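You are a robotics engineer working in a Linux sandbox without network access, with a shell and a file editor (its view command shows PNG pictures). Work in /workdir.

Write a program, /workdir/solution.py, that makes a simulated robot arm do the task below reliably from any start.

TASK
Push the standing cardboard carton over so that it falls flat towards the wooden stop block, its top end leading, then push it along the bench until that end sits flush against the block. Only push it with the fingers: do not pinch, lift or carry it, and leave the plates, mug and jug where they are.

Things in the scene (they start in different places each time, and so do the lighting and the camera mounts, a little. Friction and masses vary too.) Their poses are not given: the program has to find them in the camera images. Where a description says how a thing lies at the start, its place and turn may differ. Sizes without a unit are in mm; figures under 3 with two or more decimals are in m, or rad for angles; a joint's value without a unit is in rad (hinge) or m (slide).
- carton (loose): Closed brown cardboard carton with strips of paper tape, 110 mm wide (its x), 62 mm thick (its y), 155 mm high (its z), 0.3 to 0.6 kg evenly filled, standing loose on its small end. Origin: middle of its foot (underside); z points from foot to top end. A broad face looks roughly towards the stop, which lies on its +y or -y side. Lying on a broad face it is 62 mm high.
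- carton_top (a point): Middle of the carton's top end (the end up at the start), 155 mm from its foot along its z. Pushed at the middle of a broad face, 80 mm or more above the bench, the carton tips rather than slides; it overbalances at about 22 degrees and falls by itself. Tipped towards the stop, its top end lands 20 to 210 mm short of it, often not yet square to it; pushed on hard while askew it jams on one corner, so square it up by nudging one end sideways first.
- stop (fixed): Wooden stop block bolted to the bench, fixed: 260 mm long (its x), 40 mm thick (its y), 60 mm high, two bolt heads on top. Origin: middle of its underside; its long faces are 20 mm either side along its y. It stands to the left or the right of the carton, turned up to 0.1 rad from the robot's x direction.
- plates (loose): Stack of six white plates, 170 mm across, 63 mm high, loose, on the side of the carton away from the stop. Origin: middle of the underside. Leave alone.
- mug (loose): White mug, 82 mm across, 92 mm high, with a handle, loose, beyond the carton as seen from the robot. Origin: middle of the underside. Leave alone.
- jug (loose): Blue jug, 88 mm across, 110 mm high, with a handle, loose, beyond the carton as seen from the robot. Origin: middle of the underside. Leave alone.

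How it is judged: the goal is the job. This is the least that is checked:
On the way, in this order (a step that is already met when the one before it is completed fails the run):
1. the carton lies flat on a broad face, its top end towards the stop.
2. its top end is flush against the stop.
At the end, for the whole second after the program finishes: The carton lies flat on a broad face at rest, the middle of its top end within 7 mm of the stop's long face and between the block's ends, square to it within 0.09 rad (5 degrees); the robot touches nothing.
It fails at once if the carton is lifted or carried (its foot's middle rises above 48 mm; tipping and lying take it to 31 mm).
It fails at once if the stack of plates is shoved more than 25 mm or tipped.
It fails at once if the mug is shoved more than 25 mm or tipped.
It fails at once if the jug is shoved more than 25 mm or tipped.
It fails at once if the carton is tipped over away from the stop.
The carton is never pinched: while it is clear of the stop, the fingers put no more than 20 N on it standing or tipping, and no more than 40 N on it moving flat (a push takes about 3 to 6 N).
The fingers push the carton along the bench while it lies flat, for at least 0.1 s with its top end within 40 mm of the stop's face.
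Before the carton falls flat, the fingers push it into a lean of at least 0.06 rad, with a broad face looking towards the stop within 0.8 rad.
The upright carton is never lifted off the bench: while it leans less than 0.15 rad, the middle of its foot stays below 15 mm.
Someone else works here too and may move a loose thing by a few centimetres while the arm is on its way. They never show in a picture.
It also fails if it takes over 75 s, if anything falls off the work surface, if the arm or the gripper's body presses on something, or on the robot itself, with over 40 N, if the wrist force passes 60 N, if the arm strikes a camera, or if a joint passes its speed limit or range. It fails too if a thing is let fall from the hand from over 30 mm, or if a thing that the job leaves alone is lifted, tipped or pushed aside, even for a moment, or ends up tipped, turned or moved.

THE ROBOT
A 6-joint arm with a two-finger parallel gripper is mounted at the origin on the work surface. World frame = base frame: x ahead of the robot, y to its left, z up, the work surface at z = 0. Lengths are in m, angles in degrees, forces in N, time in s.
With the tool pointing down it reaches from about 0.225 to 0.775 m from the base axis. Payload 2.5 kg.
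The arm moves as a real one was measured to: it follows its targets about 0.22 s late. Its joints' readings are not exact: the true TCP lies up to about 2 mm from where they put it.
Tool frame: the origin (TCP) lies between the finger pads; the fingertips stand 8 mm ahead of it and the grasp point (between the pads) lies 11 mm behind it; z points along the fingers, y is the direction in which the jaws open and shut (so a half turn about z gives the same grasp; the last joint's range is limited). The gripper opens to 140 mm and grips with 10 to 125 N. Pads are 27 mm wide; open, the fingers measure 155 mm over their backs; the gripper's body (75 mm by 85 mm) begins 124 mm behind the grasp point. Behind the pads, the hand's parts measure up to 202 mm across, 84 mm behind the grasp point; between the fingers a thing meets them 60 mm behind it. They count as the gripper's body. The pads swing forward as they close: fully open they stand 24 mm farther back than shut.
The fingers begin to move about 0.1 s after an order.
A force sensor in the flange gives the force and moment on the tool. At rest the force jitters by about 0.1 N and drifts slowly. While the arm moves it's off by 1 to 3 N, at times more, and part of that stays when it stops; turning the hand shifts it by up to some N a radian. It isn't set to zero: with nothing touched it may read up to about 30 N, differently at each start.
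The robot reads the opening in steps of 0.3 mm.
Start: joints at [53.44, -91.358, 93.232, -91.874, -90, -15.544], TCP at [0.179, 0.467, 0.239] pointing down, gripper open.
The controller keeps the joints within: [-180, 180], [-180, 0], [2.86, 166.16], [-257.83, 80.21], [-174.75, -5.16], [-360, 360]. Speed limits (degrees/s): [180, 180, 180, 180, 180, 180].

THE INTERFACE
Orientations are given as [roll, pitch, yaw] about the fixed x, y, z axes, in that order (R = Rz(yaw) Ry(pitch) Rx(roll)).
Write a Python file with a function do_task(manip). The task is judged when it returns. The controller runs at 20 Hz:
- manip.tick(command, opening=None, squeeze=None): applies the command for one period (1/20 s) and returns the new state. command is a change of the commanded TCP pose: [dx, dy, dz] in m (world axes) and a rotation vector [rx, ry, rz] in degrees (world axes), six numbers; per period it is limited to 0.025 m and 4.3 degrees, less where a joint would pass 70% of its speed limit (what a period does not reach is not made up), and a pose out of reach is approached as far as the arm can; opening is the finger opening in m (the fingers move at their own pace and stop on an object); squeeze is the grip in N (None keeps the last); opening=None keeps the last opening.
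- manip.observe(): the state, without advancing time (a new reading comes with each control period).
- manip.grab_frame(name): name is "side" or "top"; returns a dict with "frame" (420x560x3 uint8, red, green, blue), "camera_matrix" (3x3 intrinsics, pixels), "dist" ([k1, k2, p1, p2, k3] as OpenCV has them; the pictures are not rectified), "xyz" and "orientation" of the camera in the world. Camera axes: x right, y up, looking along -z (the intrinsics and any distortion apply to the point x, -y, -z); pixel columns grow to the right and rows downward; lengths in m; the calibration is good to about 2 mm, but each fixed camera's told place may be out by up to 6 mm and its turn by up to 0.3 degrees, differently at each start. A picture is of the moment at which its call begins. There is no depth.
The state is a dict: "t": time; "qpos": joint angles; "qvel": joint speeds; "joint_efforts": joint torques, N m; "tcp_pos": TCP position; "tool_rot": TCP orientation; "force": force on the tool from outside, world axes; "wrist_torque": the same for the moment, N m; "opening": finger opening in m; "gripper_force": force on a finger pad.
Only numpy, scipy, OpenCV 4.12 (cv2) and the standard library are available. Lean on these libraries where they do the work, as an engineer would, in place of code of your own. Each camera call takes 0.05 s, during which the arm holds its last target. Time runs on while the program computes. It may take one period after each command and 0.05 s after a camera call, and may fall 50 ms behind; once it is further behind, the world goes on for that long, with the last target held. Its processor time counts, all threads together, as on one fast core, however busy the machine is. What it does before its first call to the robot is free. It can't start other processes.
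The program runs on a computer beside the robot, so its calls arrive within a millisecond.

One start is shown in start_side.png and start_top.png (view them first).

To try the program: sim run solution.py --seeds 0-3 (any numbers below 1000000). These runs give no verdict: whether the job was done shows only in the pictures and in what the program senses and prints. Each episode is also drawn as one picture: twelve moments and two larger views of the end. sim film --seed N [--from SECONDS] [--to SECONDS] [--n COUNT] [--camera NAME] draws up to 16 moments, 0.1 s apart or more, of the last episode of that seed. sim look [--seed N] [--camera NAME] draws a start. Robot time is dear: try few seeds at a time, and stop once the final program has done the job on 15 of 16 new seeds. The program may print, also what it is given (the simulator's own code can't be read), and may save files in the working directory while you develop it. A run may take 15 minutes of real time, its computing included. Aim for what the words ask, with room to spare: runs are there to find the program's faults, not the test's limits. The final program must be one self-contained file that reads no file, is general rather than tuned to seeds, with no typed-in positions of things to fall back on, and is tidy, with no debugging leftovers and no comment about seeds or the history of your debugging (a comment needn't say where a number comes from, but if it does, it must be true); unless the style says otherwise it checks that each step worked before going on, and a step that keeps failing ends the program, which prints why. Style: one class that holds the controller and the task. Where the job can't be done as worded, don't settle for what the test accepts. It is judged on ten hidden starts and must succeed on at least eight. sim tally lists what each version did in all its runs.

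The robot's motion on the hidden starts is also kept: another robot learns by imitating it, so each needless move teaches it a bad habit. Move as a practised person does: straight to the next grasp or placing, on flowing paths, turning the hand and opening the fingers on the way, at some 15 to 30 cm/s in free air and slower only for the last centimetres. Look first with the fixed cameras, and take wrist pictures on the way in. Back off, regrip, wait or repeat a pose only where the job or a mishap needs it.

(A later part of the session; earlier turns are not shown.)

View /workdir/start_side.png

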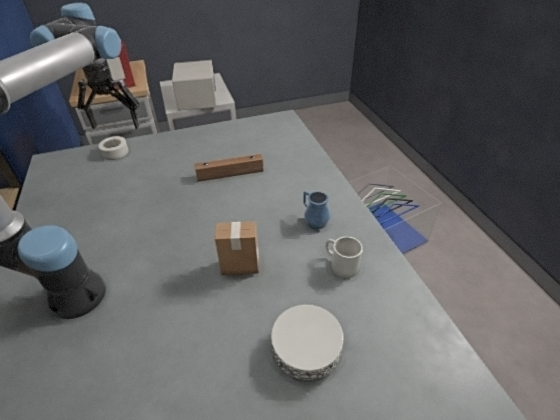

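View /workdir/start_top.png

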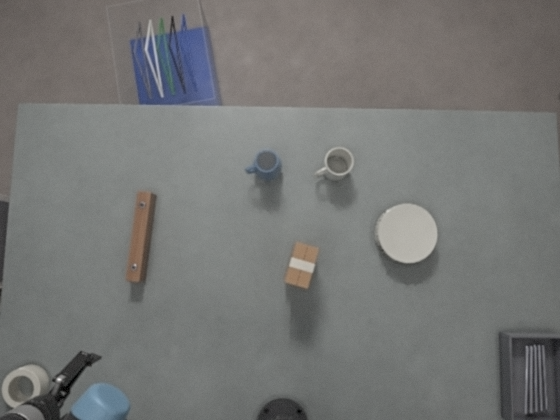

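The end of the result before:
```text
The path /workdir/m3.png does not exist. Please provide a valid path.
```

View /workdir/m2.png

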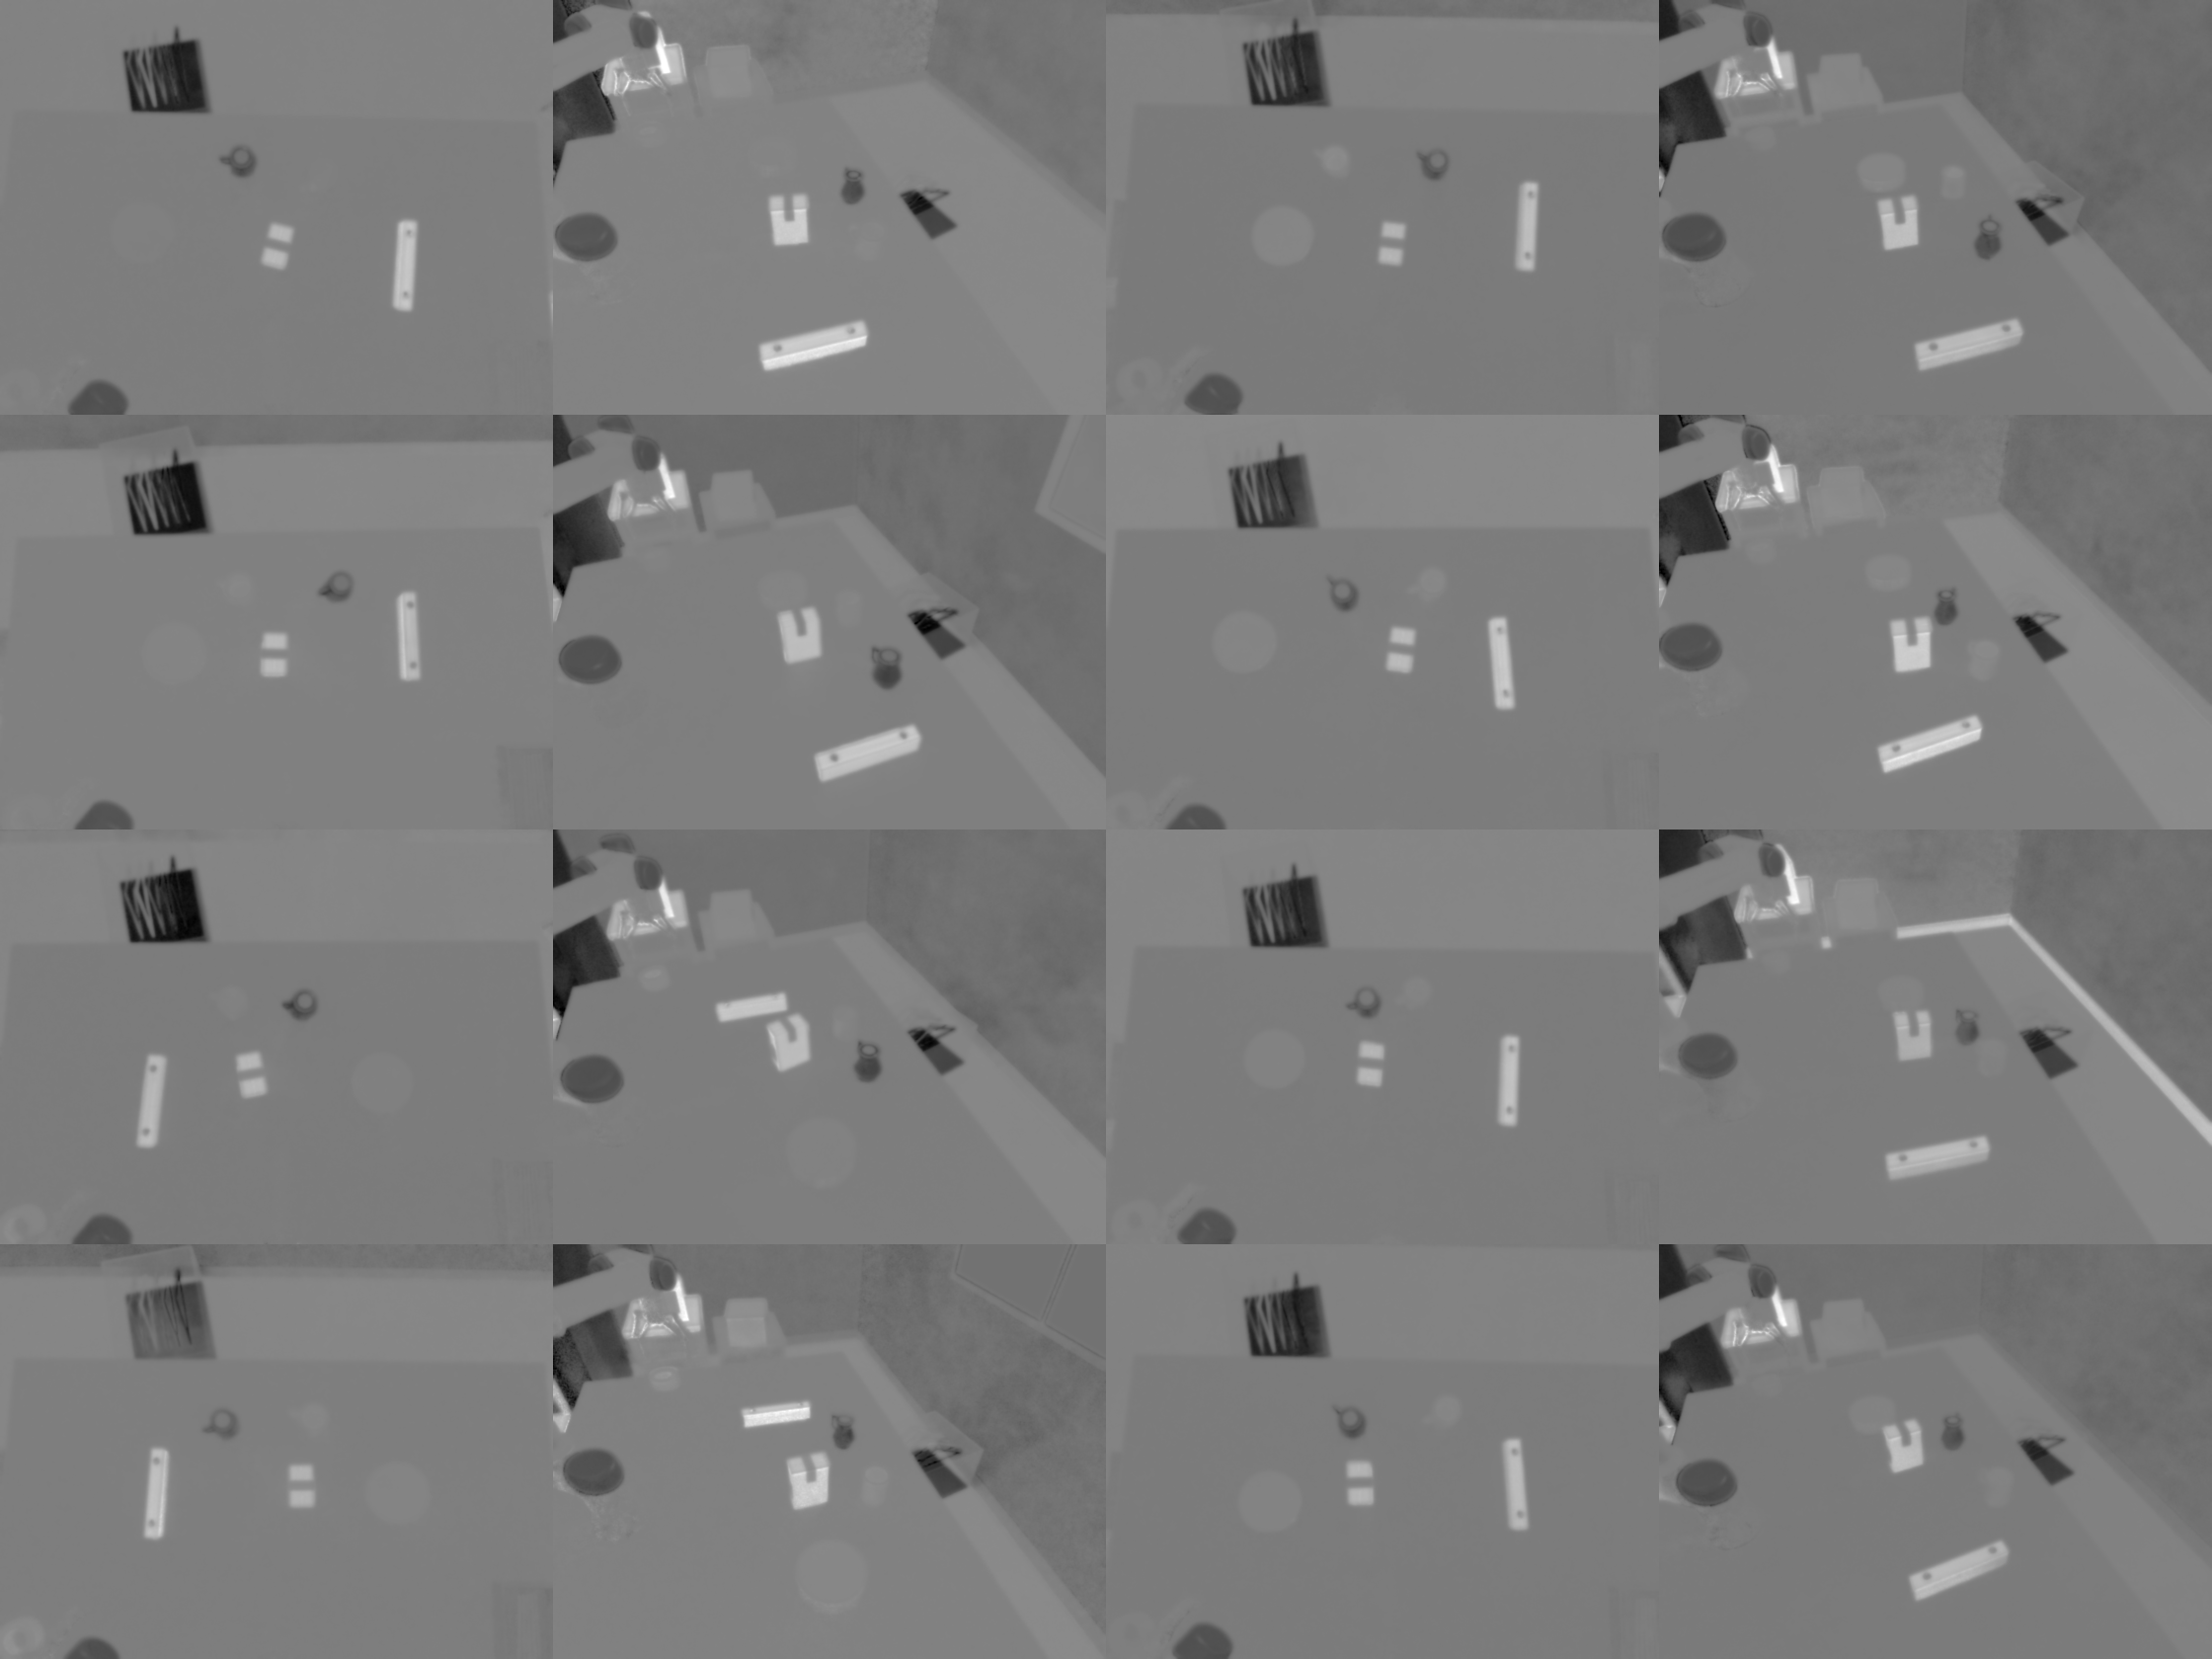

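```bash
cd /workdir; ls pics | head -12; mv pics/*top*.png looks/; python3 -c "
import cv2,numpy as np,glob
im=[cv2.imread(f)[110:350,90:470] for f in sorted(glob.glob('looks/*.png'))]
print(len(im))
cv2.imwrite('m.png',np.vstack([np.hstack(im[i:i+5]) for i in range(0,30,5)]))
cv2.imwrite('m3.png',np.vstack([np.hstack(im[i:i+5]) for i in range(30,60,5)]))
a=cv2.imread('start_side.png')[140:300,180:380];b=cv2.imread('start_top.png')[140:300,120:380]
cv2.imwrite('m2.png',cv2.resize(np.hstack([a,b]),None,fx=4,fy=4,interpolation=cv2.INTER_CUBIC))"
```

```text
look_1.png
look_10.png
look_11.png
look_12.png
look_13.png
look_14.png
look_15.png
look_16.png
look_17.png
look_18.png
look_19.png
look_2.png
0
mv: cannot stat 'pics/*top*.png': No such file or directory
Traceback (most recent call last):
  File "<string>", line 5, in <module>
    cv2.imwrite('m.png',np.vstack([np.hstack(im[i:i+5]) for i in range(0,30,5)]))
                                   ~~~~~~~~~^^^^^^^^^^^
ValueError: need at least one array to concatenate
```

```bash
cd /workdir; for i in $(seq 9 68); do mv pics/look_$i.png looks/$((i+91)).png; done; python3 -c "
import cv2,numpy as np,glob
im=[cv2.imread(f)[110:350,90:470] for f in sorted(glob.glob('looks/*.png'))]
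print(len(im))
cv2.imwrite('m.png',np.vstack([np.hstack(im[i:i+5]) for i in range(0,30,5)]))
cv2.imwrite('m3.png',np.vstack([np.hstack(im[i:i+5]) for i in range(30,60,5)]))
a=cv2.imread('start_side.png')[140:300,180:380];b=cv2.imread('start_top.png')[140:300,120:380]
cv2.imwrite('m2.png',cv2.resize(np.hstack([a,b]),None,fx=4,fy=4,interpolation=cv2.INTER_CUBIC))"
```

View /workdir/m.png

View /workdir/m3.png

View /workdir/m2.png

```text
60
```

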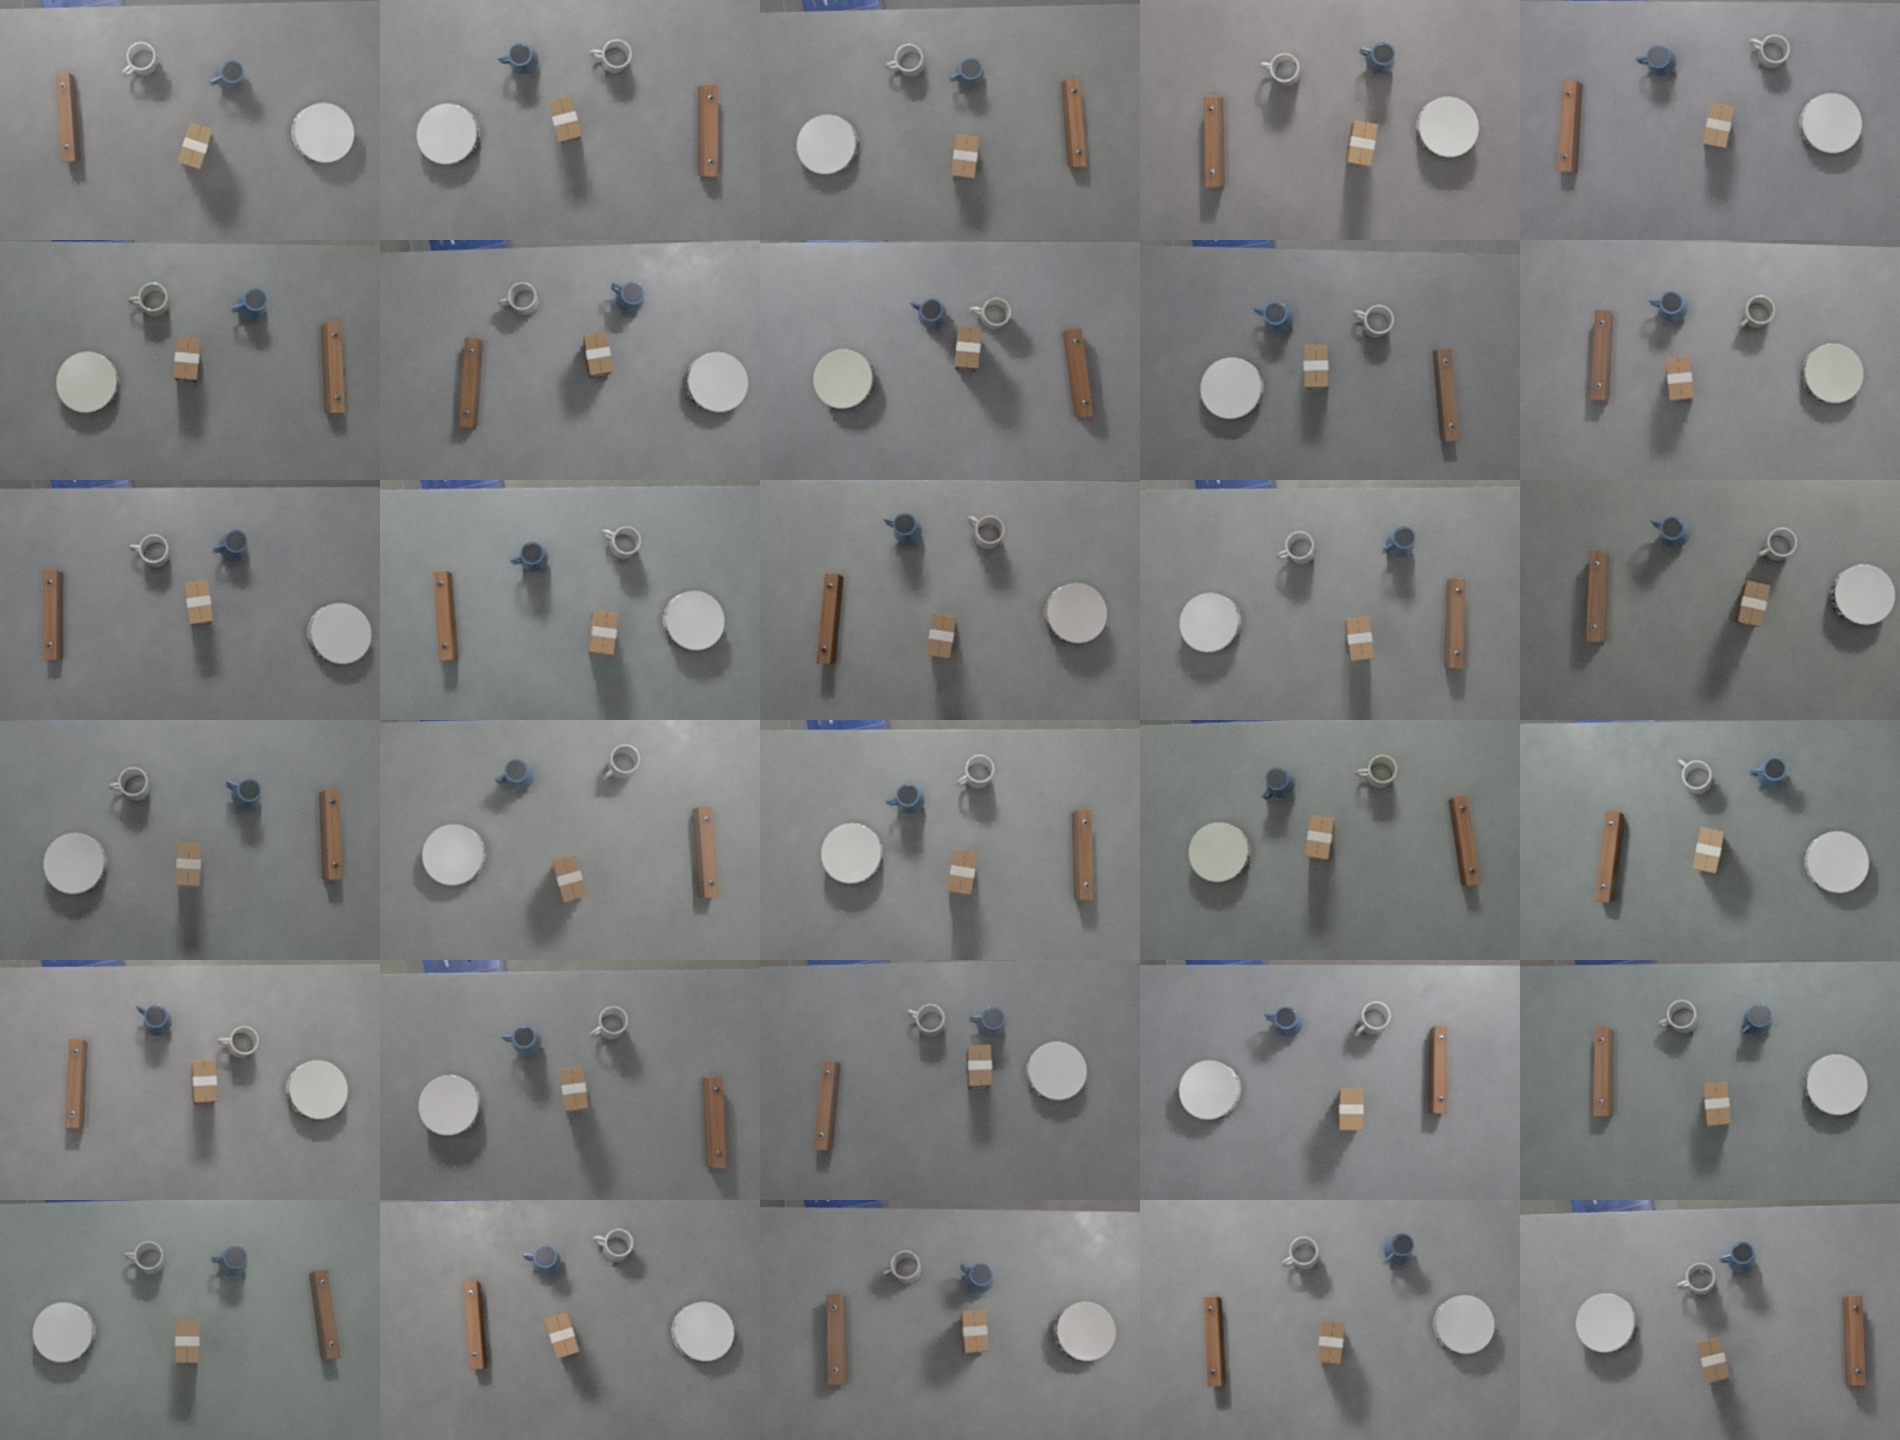

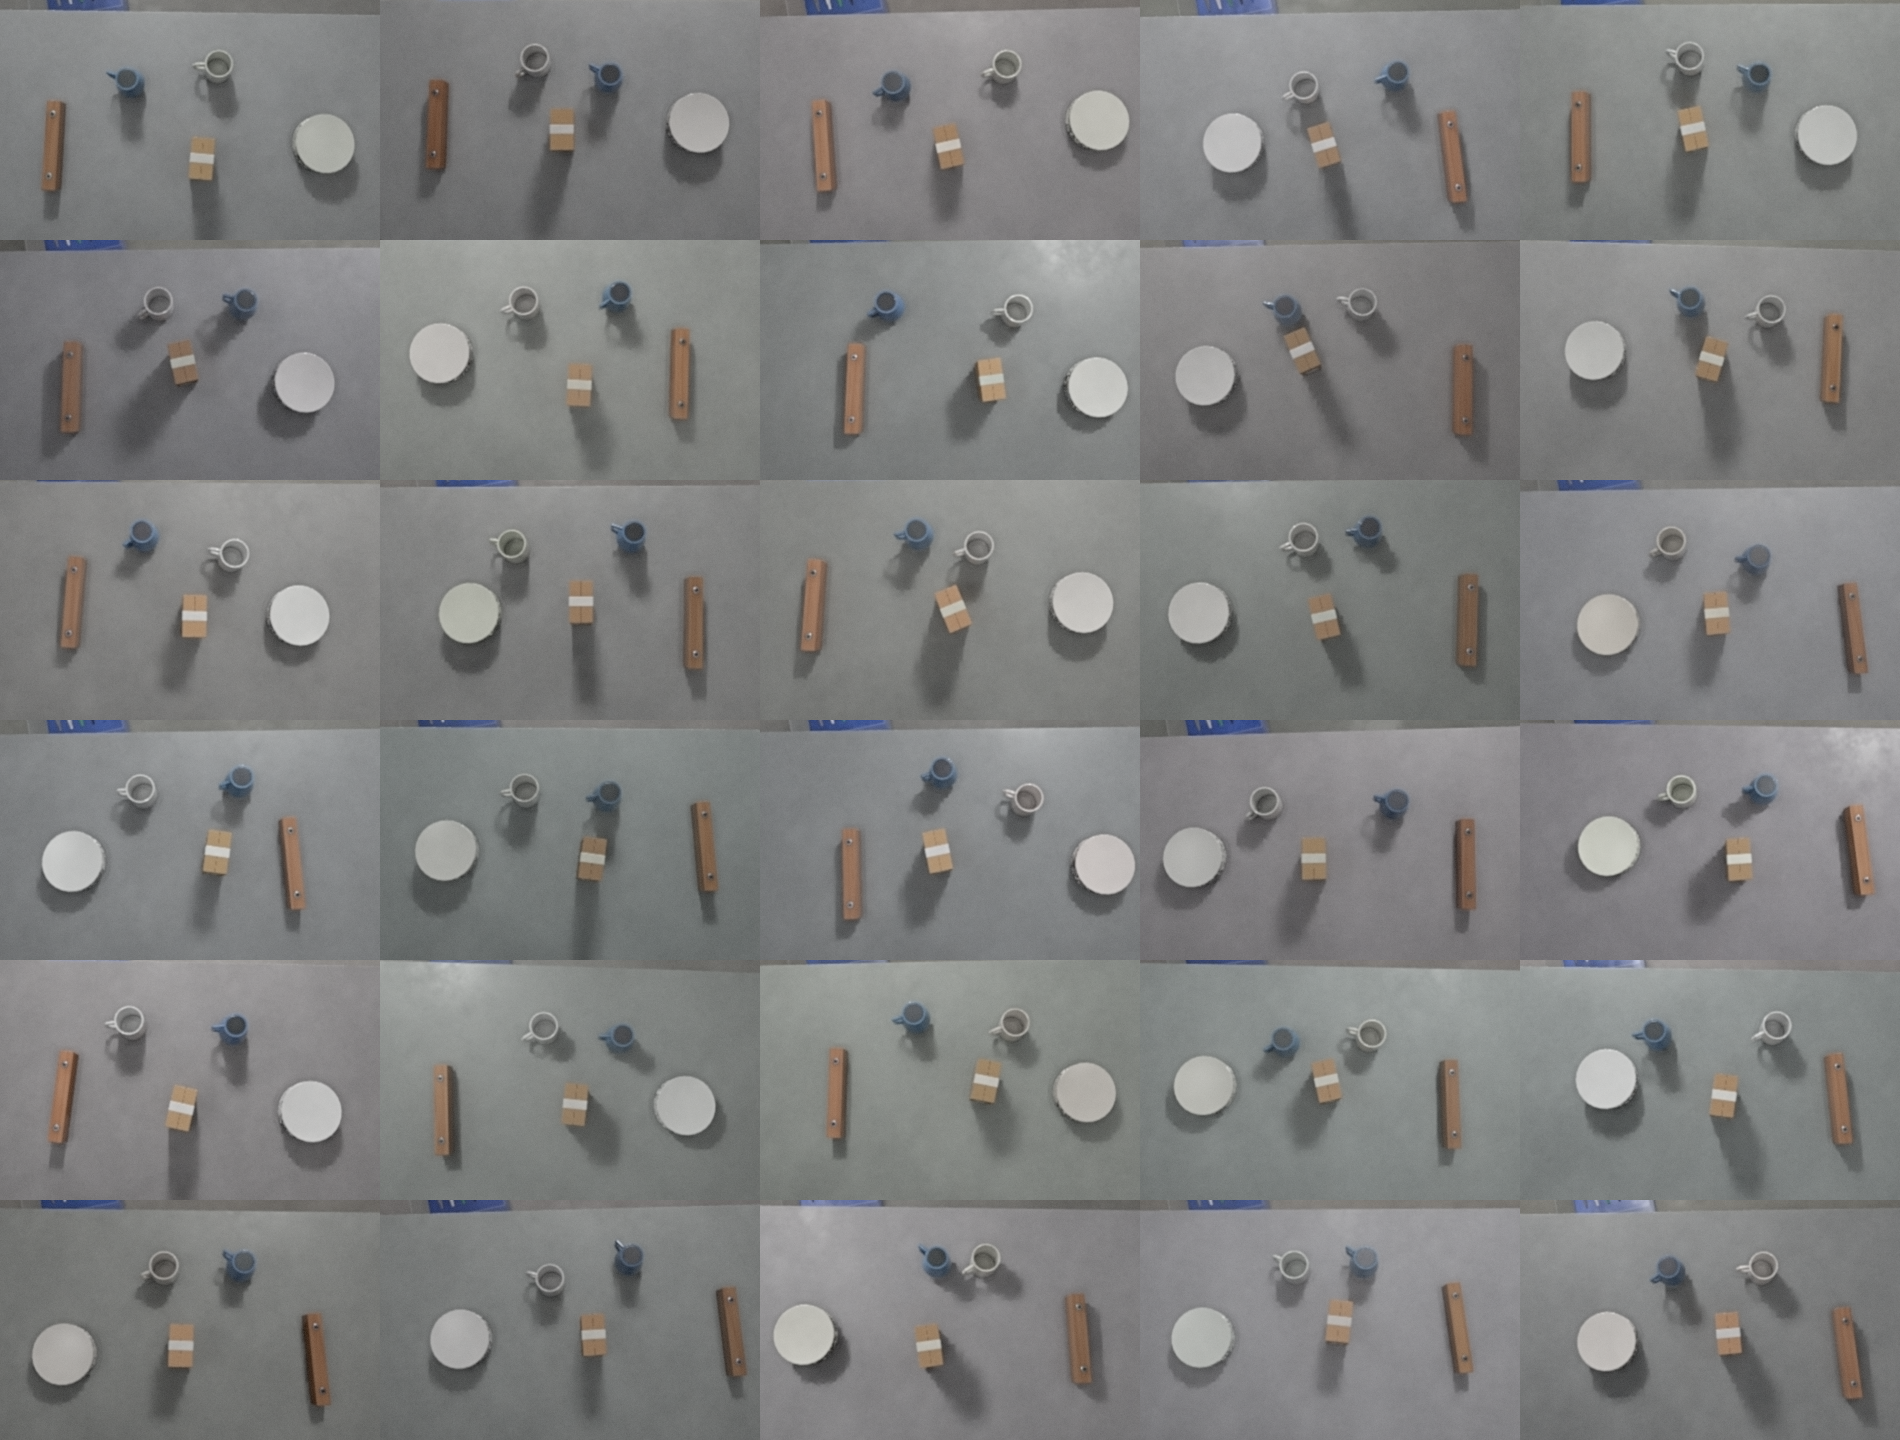

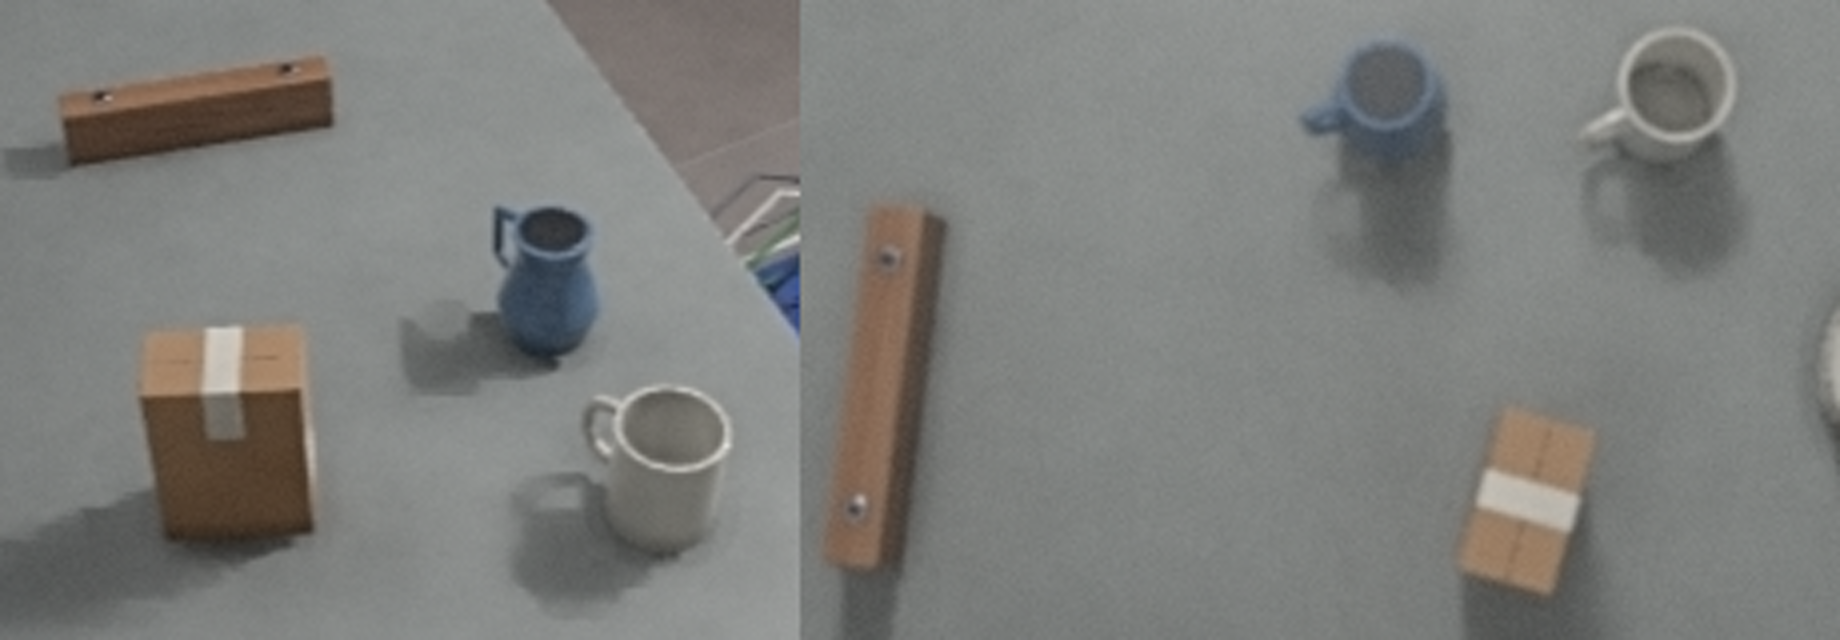

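```bash
cd /workdir; cat > stats.py <<'E'
import cv2,numpy as np,glob,pickle
from scipy.spatial.transform import Rotation as Ro
K=np.array([[416.58,0,280.97],[0,416.58,208.24],[0,0,1]]);dist=np.array([-.0202,0,0,0,0])
C=np.array([.478,.012,1.26]);R=Ro.from_euler('xyz',[8,0,-90],degrees=True).as_matrix()*[1,-1,-1]
def rect(f,z,res=.002):
    X,Y=np.meshgrid(np.arange(.25,.92,res),np.arange(-.55,.55,res),indexing='ij')
    P=(np.stack([X,Y,0*X+z],-1)-C)@R; n=P[...,:2]/P[...,2:]; n=n*(1+dist[0]*(n**2).sum(-1,keepdims=True))
    return cv2.remap(f,(n*416.58+K[:2,2]).astype(np.float32),None,cv2.INTER_LINEAR)
def w(c,r): return np.array([.25+r*.002,-.55+c*.002])
def ring(r):
    y,x=np.mgrid[-30:31,-30:31]*2.;d=np.hypot(x,y)-r
    k=np.exp(-d**2/18);k2=np.exp(-d**2/128);return (k/k.sum()-k2/k2.sum()).astype(np.float32)
out=[]
for fn in sorted(glob.glob('looks/*.png')):
    f=cv2.imread(fn)[...,::-1].astype(np.float32)
    c=cv2.GaussianBlur((f[...,0]-f[...,2])/(f.sum(2)+20),(0,0),.7);c-=np.median(c[150:350])
    o={}
    for nm,z in(('c',.155),('s',.06)):
        m=cv2.morphologyEx((rect(c,z)>.07).astype(np.uint8),cv2.MORPH_CLOSE,np.ones((21,21)))
        for k in cv2.findContours(m,0,1)[0]:
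            if cv2.contourArea(k)<800: continue
            (cx,cy),(a,b),an=cv2.minAreaRect(k)
            if (max(a,b)>100)==(nm=='s'):
                an=np.radians(an)+(np.pi/2 if b>a else 0);o[nm]=(w(cx,cy),np.arctan(np.cos(an)/np.sin(an)))
    g=cv2.filter2D(np.log(rect(f.mean(2),.092)+10),-1,ring(38));
    g[:150]=0;g[310:]=0;g[:,:120]=0;g[:,-120:]=0
    mv,ml=cv2.minMaxLoc(g)[1::2];mug=w(*ml)
    b=cv2.filter2D(-rect(c,.08),-1,ring(34));b[310:]=0;jv,jl=cv2.minMaxLoc(b)[1::2];jug=w(*jl)
    (p,a),(s,sa)=o['c'],o['s'];sd=np.sign(s[1]-p[1]);h=sd*np.array([-np.sin(a),np.cos(a)]);l=np.array([np.cos(a),np.sin(a)])
    n=sd*np.array([-np.sin(sa),np.cos(sa)]);top=p+h*.186
    cl=lambda q,r,a0,a1:np.hypot(max(abs((q-p)@l)-.055,0),max(a0-(q-p)@h,(q-p)@h-a1,0))-r
    print(fn[6:9],'c',p.round(3),'skew %.2f gap %.0f lat %.0f'%(sd*(sa-a),1e3*((s-top)@n-.02),1e3*(top-s)@[np.cos(sa),np.sin(sa)]),'fall clr %.0f %.0f'%(1e3*cl(mug,.041,.03,.186),1e3*cl(jug,.044,.03,.186)),'hand %.0f %.0f'%(1e3*cl(mug,.041,-.07,.03),1e3*cl(jug,.044,-.07,.03)),mug.round(2),jug.round(2),s.round(2),'%.2f %.3f'%(mv,jv))
E
python3 stats.py
```

```text
100 c [0.507 0.002] skew 0.43 gap 170 lat -48 fall clr 107 144 hand 204 134 [0.77 0.16] [ 0.72 -0.1 ] [0.59 0.37] 0.11 0.010
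101 c [0.577 0.029] skew 0.29 gap 215 lat 57 fall clr 58 151 hand 146 118 [ 0.77 -0.12] [0.77 0.16] [ 0.55 -0.38] 0.11 0.011
102 c [ 0.48  -0.026] skew -0.15 gap 117 lat -112 fall clr 262 152 hand 199 147 [0.76 0.13] [ 0.73 -0.04] [ 0.58 -0.34] 0.12 0.012
103 c [ 0.514 -0.068] skew 0.22 gap 217 lat 14 fall clr 96 170 hand 210 164 [0.73 0.15] [ 0.77 -0.13] [0.52 0.35] 0.12 0.011
104 c [ 0.561 -0.007] skew 0.17 gap 227 lat 31 fall clr 208 69 hand 164 162 [ 0.79 -0.17] [0.76 0.16] [0.57 0.42] 0.11 0.011
105 c [0.579 0.022] skew -0.09 gap 215 lat -2 fall clr 150 93 hand 88 156 [0.76 0.12] [ 0.75 -0.17] [ 0.56 -0.4 ] 0.12 0.013
106 c [ 0.591 -0.057] skew -0.20 gap 155 lat 47 fall clr 111 151 hand 172 79 [0.77 0.15] [ 0.77 -0.16] [0.52 0.3 ] 0.12 0.011
107 c [ 0.606 -0.032] skew -0.15 gap 111 lat 62 fall clr 22 105 hand 38 23 [ 0.72 -0.12] [0.72 0.07] [ 0.55 -0.35] 0.12 0.012
108 c [0.559 0.052] skew -0.05 gap 160 lat 83 fall clr 43 134 hand 127 65 [ 0.7  -0.12] [0.71 0.17] [ 0.49 -0.32] 0.14 0.014
109 c [0.527 0.095] skew -0.07 gap 32 lat -83 fall clr 254 120 hand 169 120 [ 0.73 -0.13] [0.74 0.13] [0.6  0.33] 0.11 0.013
110 c [ 0.569 -0.008] skew -0.08 gap 216 lat -9 fall clr 80 146 hand 102 79 [0.73 0.12] [ 0.75 -0.11] [0.54 0.41] 0.13 0.013
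111 c [ 0.489 -0.073] skew 0.25 gap 239 lat -57 fall clr 186 101 hand 176 195 [ 0.75 -0.15] [0.71 0.12] [0.54 0.38] 0.12 0.013
112 c [0.48  0.037] skew 0.10 gap 122 lat -16 fall clr 251 198 hand 227 229 [ 0.79 -0.1 ] [0.8  0.15] [0.53 0.36] 0.10 0.011
113 c [ 0.473 -0.061] skew 0.18 gap 78 lat -28 fall clr 240 169 hand 197 209 [0.74 0.1 ] [ 0.76 -0.19] [ 0.52 -0.35] 0.11 0.011
114 c [ 0.567 -0.097] skew 0.24 gap 241 lat 16 fall clr 121 88 hand 102 215 [ 0.75 -0.19] [0.79 0.12] [0.6  0.34] 0.11 0.013
115 c [0.512 0.02 ] skew -0.03 gap 208 lat -96 fall clr 225 116 hand 162 164 [0.75 0.18] [ 0.72 -0.15] [ 0.6  -0.39] 0.11 0.013
116 c [0.474 0.018] skew 0.28 gap 198 lat -25 fall clr 199 252 hand 278 237 [ 0.82 -0.14] [0.78 0.17] [ 0.55 -0.38] 0.08 0.010
117 c [ 0.491 -0.018] skew -0.15 gap 145 lat -85 fall clr 207 211 hand 206 133 [ 0.79 -0.07] [0.71 0.14] [ 0.54 -0.37] 0.11 0.013
118 c [0.581 0.041] skew -0.26 gap 212 lat -4 fall clr 135 161 hand 169 83 [ 0.79 -0.14] [0.76 0.17] [ 0.58 -0.37] 0.11 0.011
119 c [0.548 0.017] skew 0.12 gap 79 lat 57 fall clr 115 226 hand 123 179 [0.77 0.05] [ 0.78 -0.17] [0.54 0.3 ] 0.12 0.013
120 c [ 0.571 -0.022] skew -0.05 gap 164 lat -13 fall clr 124 99 hand 42 129 [ 0.7  -0.14] [0.76 0.11] [0.57 0.35] 0.12 0.011
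121 c [0.55  0.005] skew 0.14 gap 199 lat 113 fall clr 90 144 hand 130 81 [ 0.75 -0.11] [0.7  0.15] [ 0.46 -0.4 ] 0.11 0.011
122 c [ 0.614 -0.064] skew -0.09 gap 223 lat 111 fall clr 54 72 hand 98 44 [0.76 0.07] [ 0.76 -0.11] [0.51 0.37] 0.12 0.009
123 c [ 0.497 -0.038] skew 0.01 gap 49 lat -127 fall clr 177 252 hand 181 188 [ 0.77 -0.12] [0.76 0.14] [ 0.62 -0.3 ] 0.11 0.013
124 c [ 0.513 -0.003] skew -0.02 gap 121 lat -112 fall clr 168 208 hand 176 156 [0.77 0.1 ] [ 0.76 -0.13] [0.61 0.33] 0.13 0.012
125 c [0.517 0.023] skew -0.12 gap 202 lat -69 fall clr 203 149 hand 158 173 [0.77 0.14] [ 0.76 -0.11] [ 0.6  -0.38] 0.10 0.009
126 c [0.534 0.035] skew -0.22 gap 48 lat -104 fall clr 267 142 hand 185 134 [ 0.81 -0.12] [0.76 0.09] [0.57 0.29] 0.14 0.012
127 c [ 0.545 -0.048] skew -0.02 gap 185 lat -11 fall clr 113 80 hand 172 62 [0.74 0.14] [ 0.71 -0.07] [0.53 0.34] 0.11 0.012
128 c [0.516 0.012] skew 0.19 gap 132 lat -1 fall clr 160 274 hand 174 222 [0.78 0.09] [ 0.8  -0.19] [0.52 0.35] 0.11 0.012
129 c [0.47  0.006] skew 0.24 gap 206 lat -11 fall clr 143 174 hand 142 207 [0.71 0.04] [ 0.77 -0.08] [ 0.53 -0.4 ] 0.12 0.012
130 c [ 0.473 -0.016] skew 0.07 gap 219 lat -24 fall clr 186 113 hand 178 203 [ 0.74 -0.07] [0.7  0.19] [0.51 0.41] 0.11 0.012
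131 c [0.549 0.037] skew 0.00 gap 157 lat -24 fall clr 117 150 hand 125 79 [0.76 0.12] [ 0.71 -0.1 ] [0.57 0.4 ] 0.12 0.013
132 c [0.506 0.021] skew -0.11 gap 151 lat -65 fall clr 243 110 hand 163 131 [ 0.74 -0.15] [0.69 0.18] [0.51 0.38] 0.11 0.012
133 c [0.51  0.031] skew 0.23 gap 161 lat 105 fall clr 91 62 hand 86 198 [0.68 0.09] [ 0.72 -0.17] [ 0.48 -0.34] 0.10 0.011
134 c [0.553 0.062] skew -0.17 gap 124 lat -32 fall clr 128 208 hand 115 113 [0.77 0.08] [ 0.71 -0.12] [0.54 0.39] 0.11 0.010
135 c [0.568 0.036] skew -0.22 gap 118 lat 21 fall clr 99 211 hand 99 120 [0.75 0.11] [ 0.75 -0.14] [0.51 0.36] 0.11 0.010
136 c [ 0.509 -0.008] skew 0.02 gap 84 lat -50 fall clr 227 169 hand 165 183 [0.75 0.15] [ 0.77 -0.12] [ 0.55 -0.3 ] 0.10 0.013
137 c [ 0.522 -0.09 ] skew -0.13 gap 176 lat -7 fall clr 161 171 hand 105 260 [ 0.73 -0.18] [0.74 0.2 ] [0.5  0.29] 0.13 0.014
138 c [0.601 0.089] skew 0.47 gap 273 lat 161 fall clr -14 50 hand 140 46 [ 0.75 -0.08] [0.73 0.15] [ 0.5  -0.37] 0.11 0.009
139 c [0.578 0.012] skew -0.15 gap 144 lat -71 fall clr 91 124 hand 126 65 [ 0.73 -0.16] [0.76 0.07] [ 0.59 -0.34] 0.11 0.011
140 c [0.533 0.006] skew -0.02 gap 145 lat -33 fall clr 152 140 hand 97 178 [ 0.72 -0.11] [0.78 0.15] [0.58 0.35] 0.12 0.013
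141 c [ 0.569 -0.014] skew 0.05 gap 124 lat 42 fall clr 217 106 hand 134 149 [0.74 0.18] [ 0.77 -0.17] [ 0.52 -0.34] 0.12 0.013
142 c [0.552 0.007] skew -0.40 gap 212 lat -81 fall clr 148 154 hand 72 153 [ 0.74 -0.07] [0.78 0.11] [0.57 0.41] 0.11 0.012
143 c [0.531 0.031] skew 0.33 gap 215 lat 35 fall clr 146 117 hand 143 182 [0.76 0.09] [ 0.79 -0.1 ] [ 0.53 -0.38] 0.11 0.010
144 c [ 0.54  -0.001] skew 0.00 gap 185 lat 67 fall clr 177 57 hand 130 101 [0.75 0.13] [ 0.71 -0.12] [ 0.5 -0.4] 0.09 0.009
145 c [ 0.543 -0.057] skew -0.24 gap 18 lat -3 fall clr 247 127 hand 155 127 [0.73 0.16] [ 0.76 -0.13] [ 0.52 -0.28] 0.12 0.012
146 c [ 0.527 -0.042] skew -0.21 gap 131 lat -64 fall clr 236 97 hand 150 96 [0.73 0.15] [ 0.72 -0.09] [ 0.57 -0.37] 0.10 0.009
147 c [0.546 0.05 ] skew -0.14 gap 47 lat 17 fall clr 279 153 hand 180 132 [ 0.7  -0.21] [0.78 0.04] [0.49 0.3 ] 0.12 0.012
148 c [0.525 0.058] skew 0.02 gap 226 lat 3 fall clr 166 76 hand 93 185 [0.69 0.2 ] [ 0.69 -0.17] [ 0.52 -0.37] 0.12 0.012
149 c [ 0.524 -0.059] skew -0.03 gap 149 lat -6 fall clr 193 108 hand 132 122 [0.73 0.1 ] [ 0.74 -0.14] [ 0.56 -0.41] 0.14 0.012
150 c [0.5   0.037] skew 0.10 gap 141 lat 15 fall clr 123 198 hand 196 162 [0.75 0.19] [ 0.73 -0.11] [0.54 0.38] 0.12 0.014
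151 c [0.511 0.001] skew 0.15 gap 175 lat 22 fall clr 120 163 hand 141 114 [0.74 0.09] [ 0.71 -0.13] [0.5  0.38] 0.11 0.011
152 c [ 0.572 -0.081] skew 0.21 gap 221 lat 63 fall clr 117 66 hand 94 185 [ 0.75 -0.17] [0.77 0.12] [0.55 0.34] 0.11 0.013
153 c [0.573 0.026] skew 0.22 gap 156 lat 98 fall clr 13 109 hand 98 51 [ 0.71 -0.1 ] [0.7  0.15] [ 0.52 -0.33] 0.11 0.011
154 c [ 0.534 -0.022] skew -0.19 gap 129 lat -11 fall clr 126 224 hand 152 136 [ 0.74 -0.18] [0.72 0.17] [ 0.53 -0.35] 0.13 0.012
155 c [0.507 0.041] skew -0.09 gap 177 lat 42 fall clr 154 145 hand 134 191 [0.74 0.09] [ 0.75 -0.14] [ 0.47 -0.34] 0.13 0.013
156 c [ 0.536 -0.045] skew -0.02 gap 199 lat 12 fall clr 142 124 hand 83 151 [0.7  0.07] [ 0.77 -0.16] [ 0.55 -0.45] 0.13 0.011
157 c [0.506 0.069] skew 0.11 gap 219 lat 11 fall clr 134 148 hand 197 149 [ 0.76 -0.09] [0.76 0.06] [ 0.53 -0.35] 0.12 0.013
158 c [ 0.572 -0.009] skew -0.23 gap 140 lat 3 fall clr 162 97 hand 83 99 [0.74 0.12] [ 0.76 -0.08] [ 0.56 -0.35] 0.10 0.009
159 c [ 0.539 -0.033] skew 0.02 gap 133 lat 83 fall clr 90 189 hand 121 127 [ 0.74 -0.14] [0.73 0.13] [ 0.49 -0.38] 0.13 0.011
```

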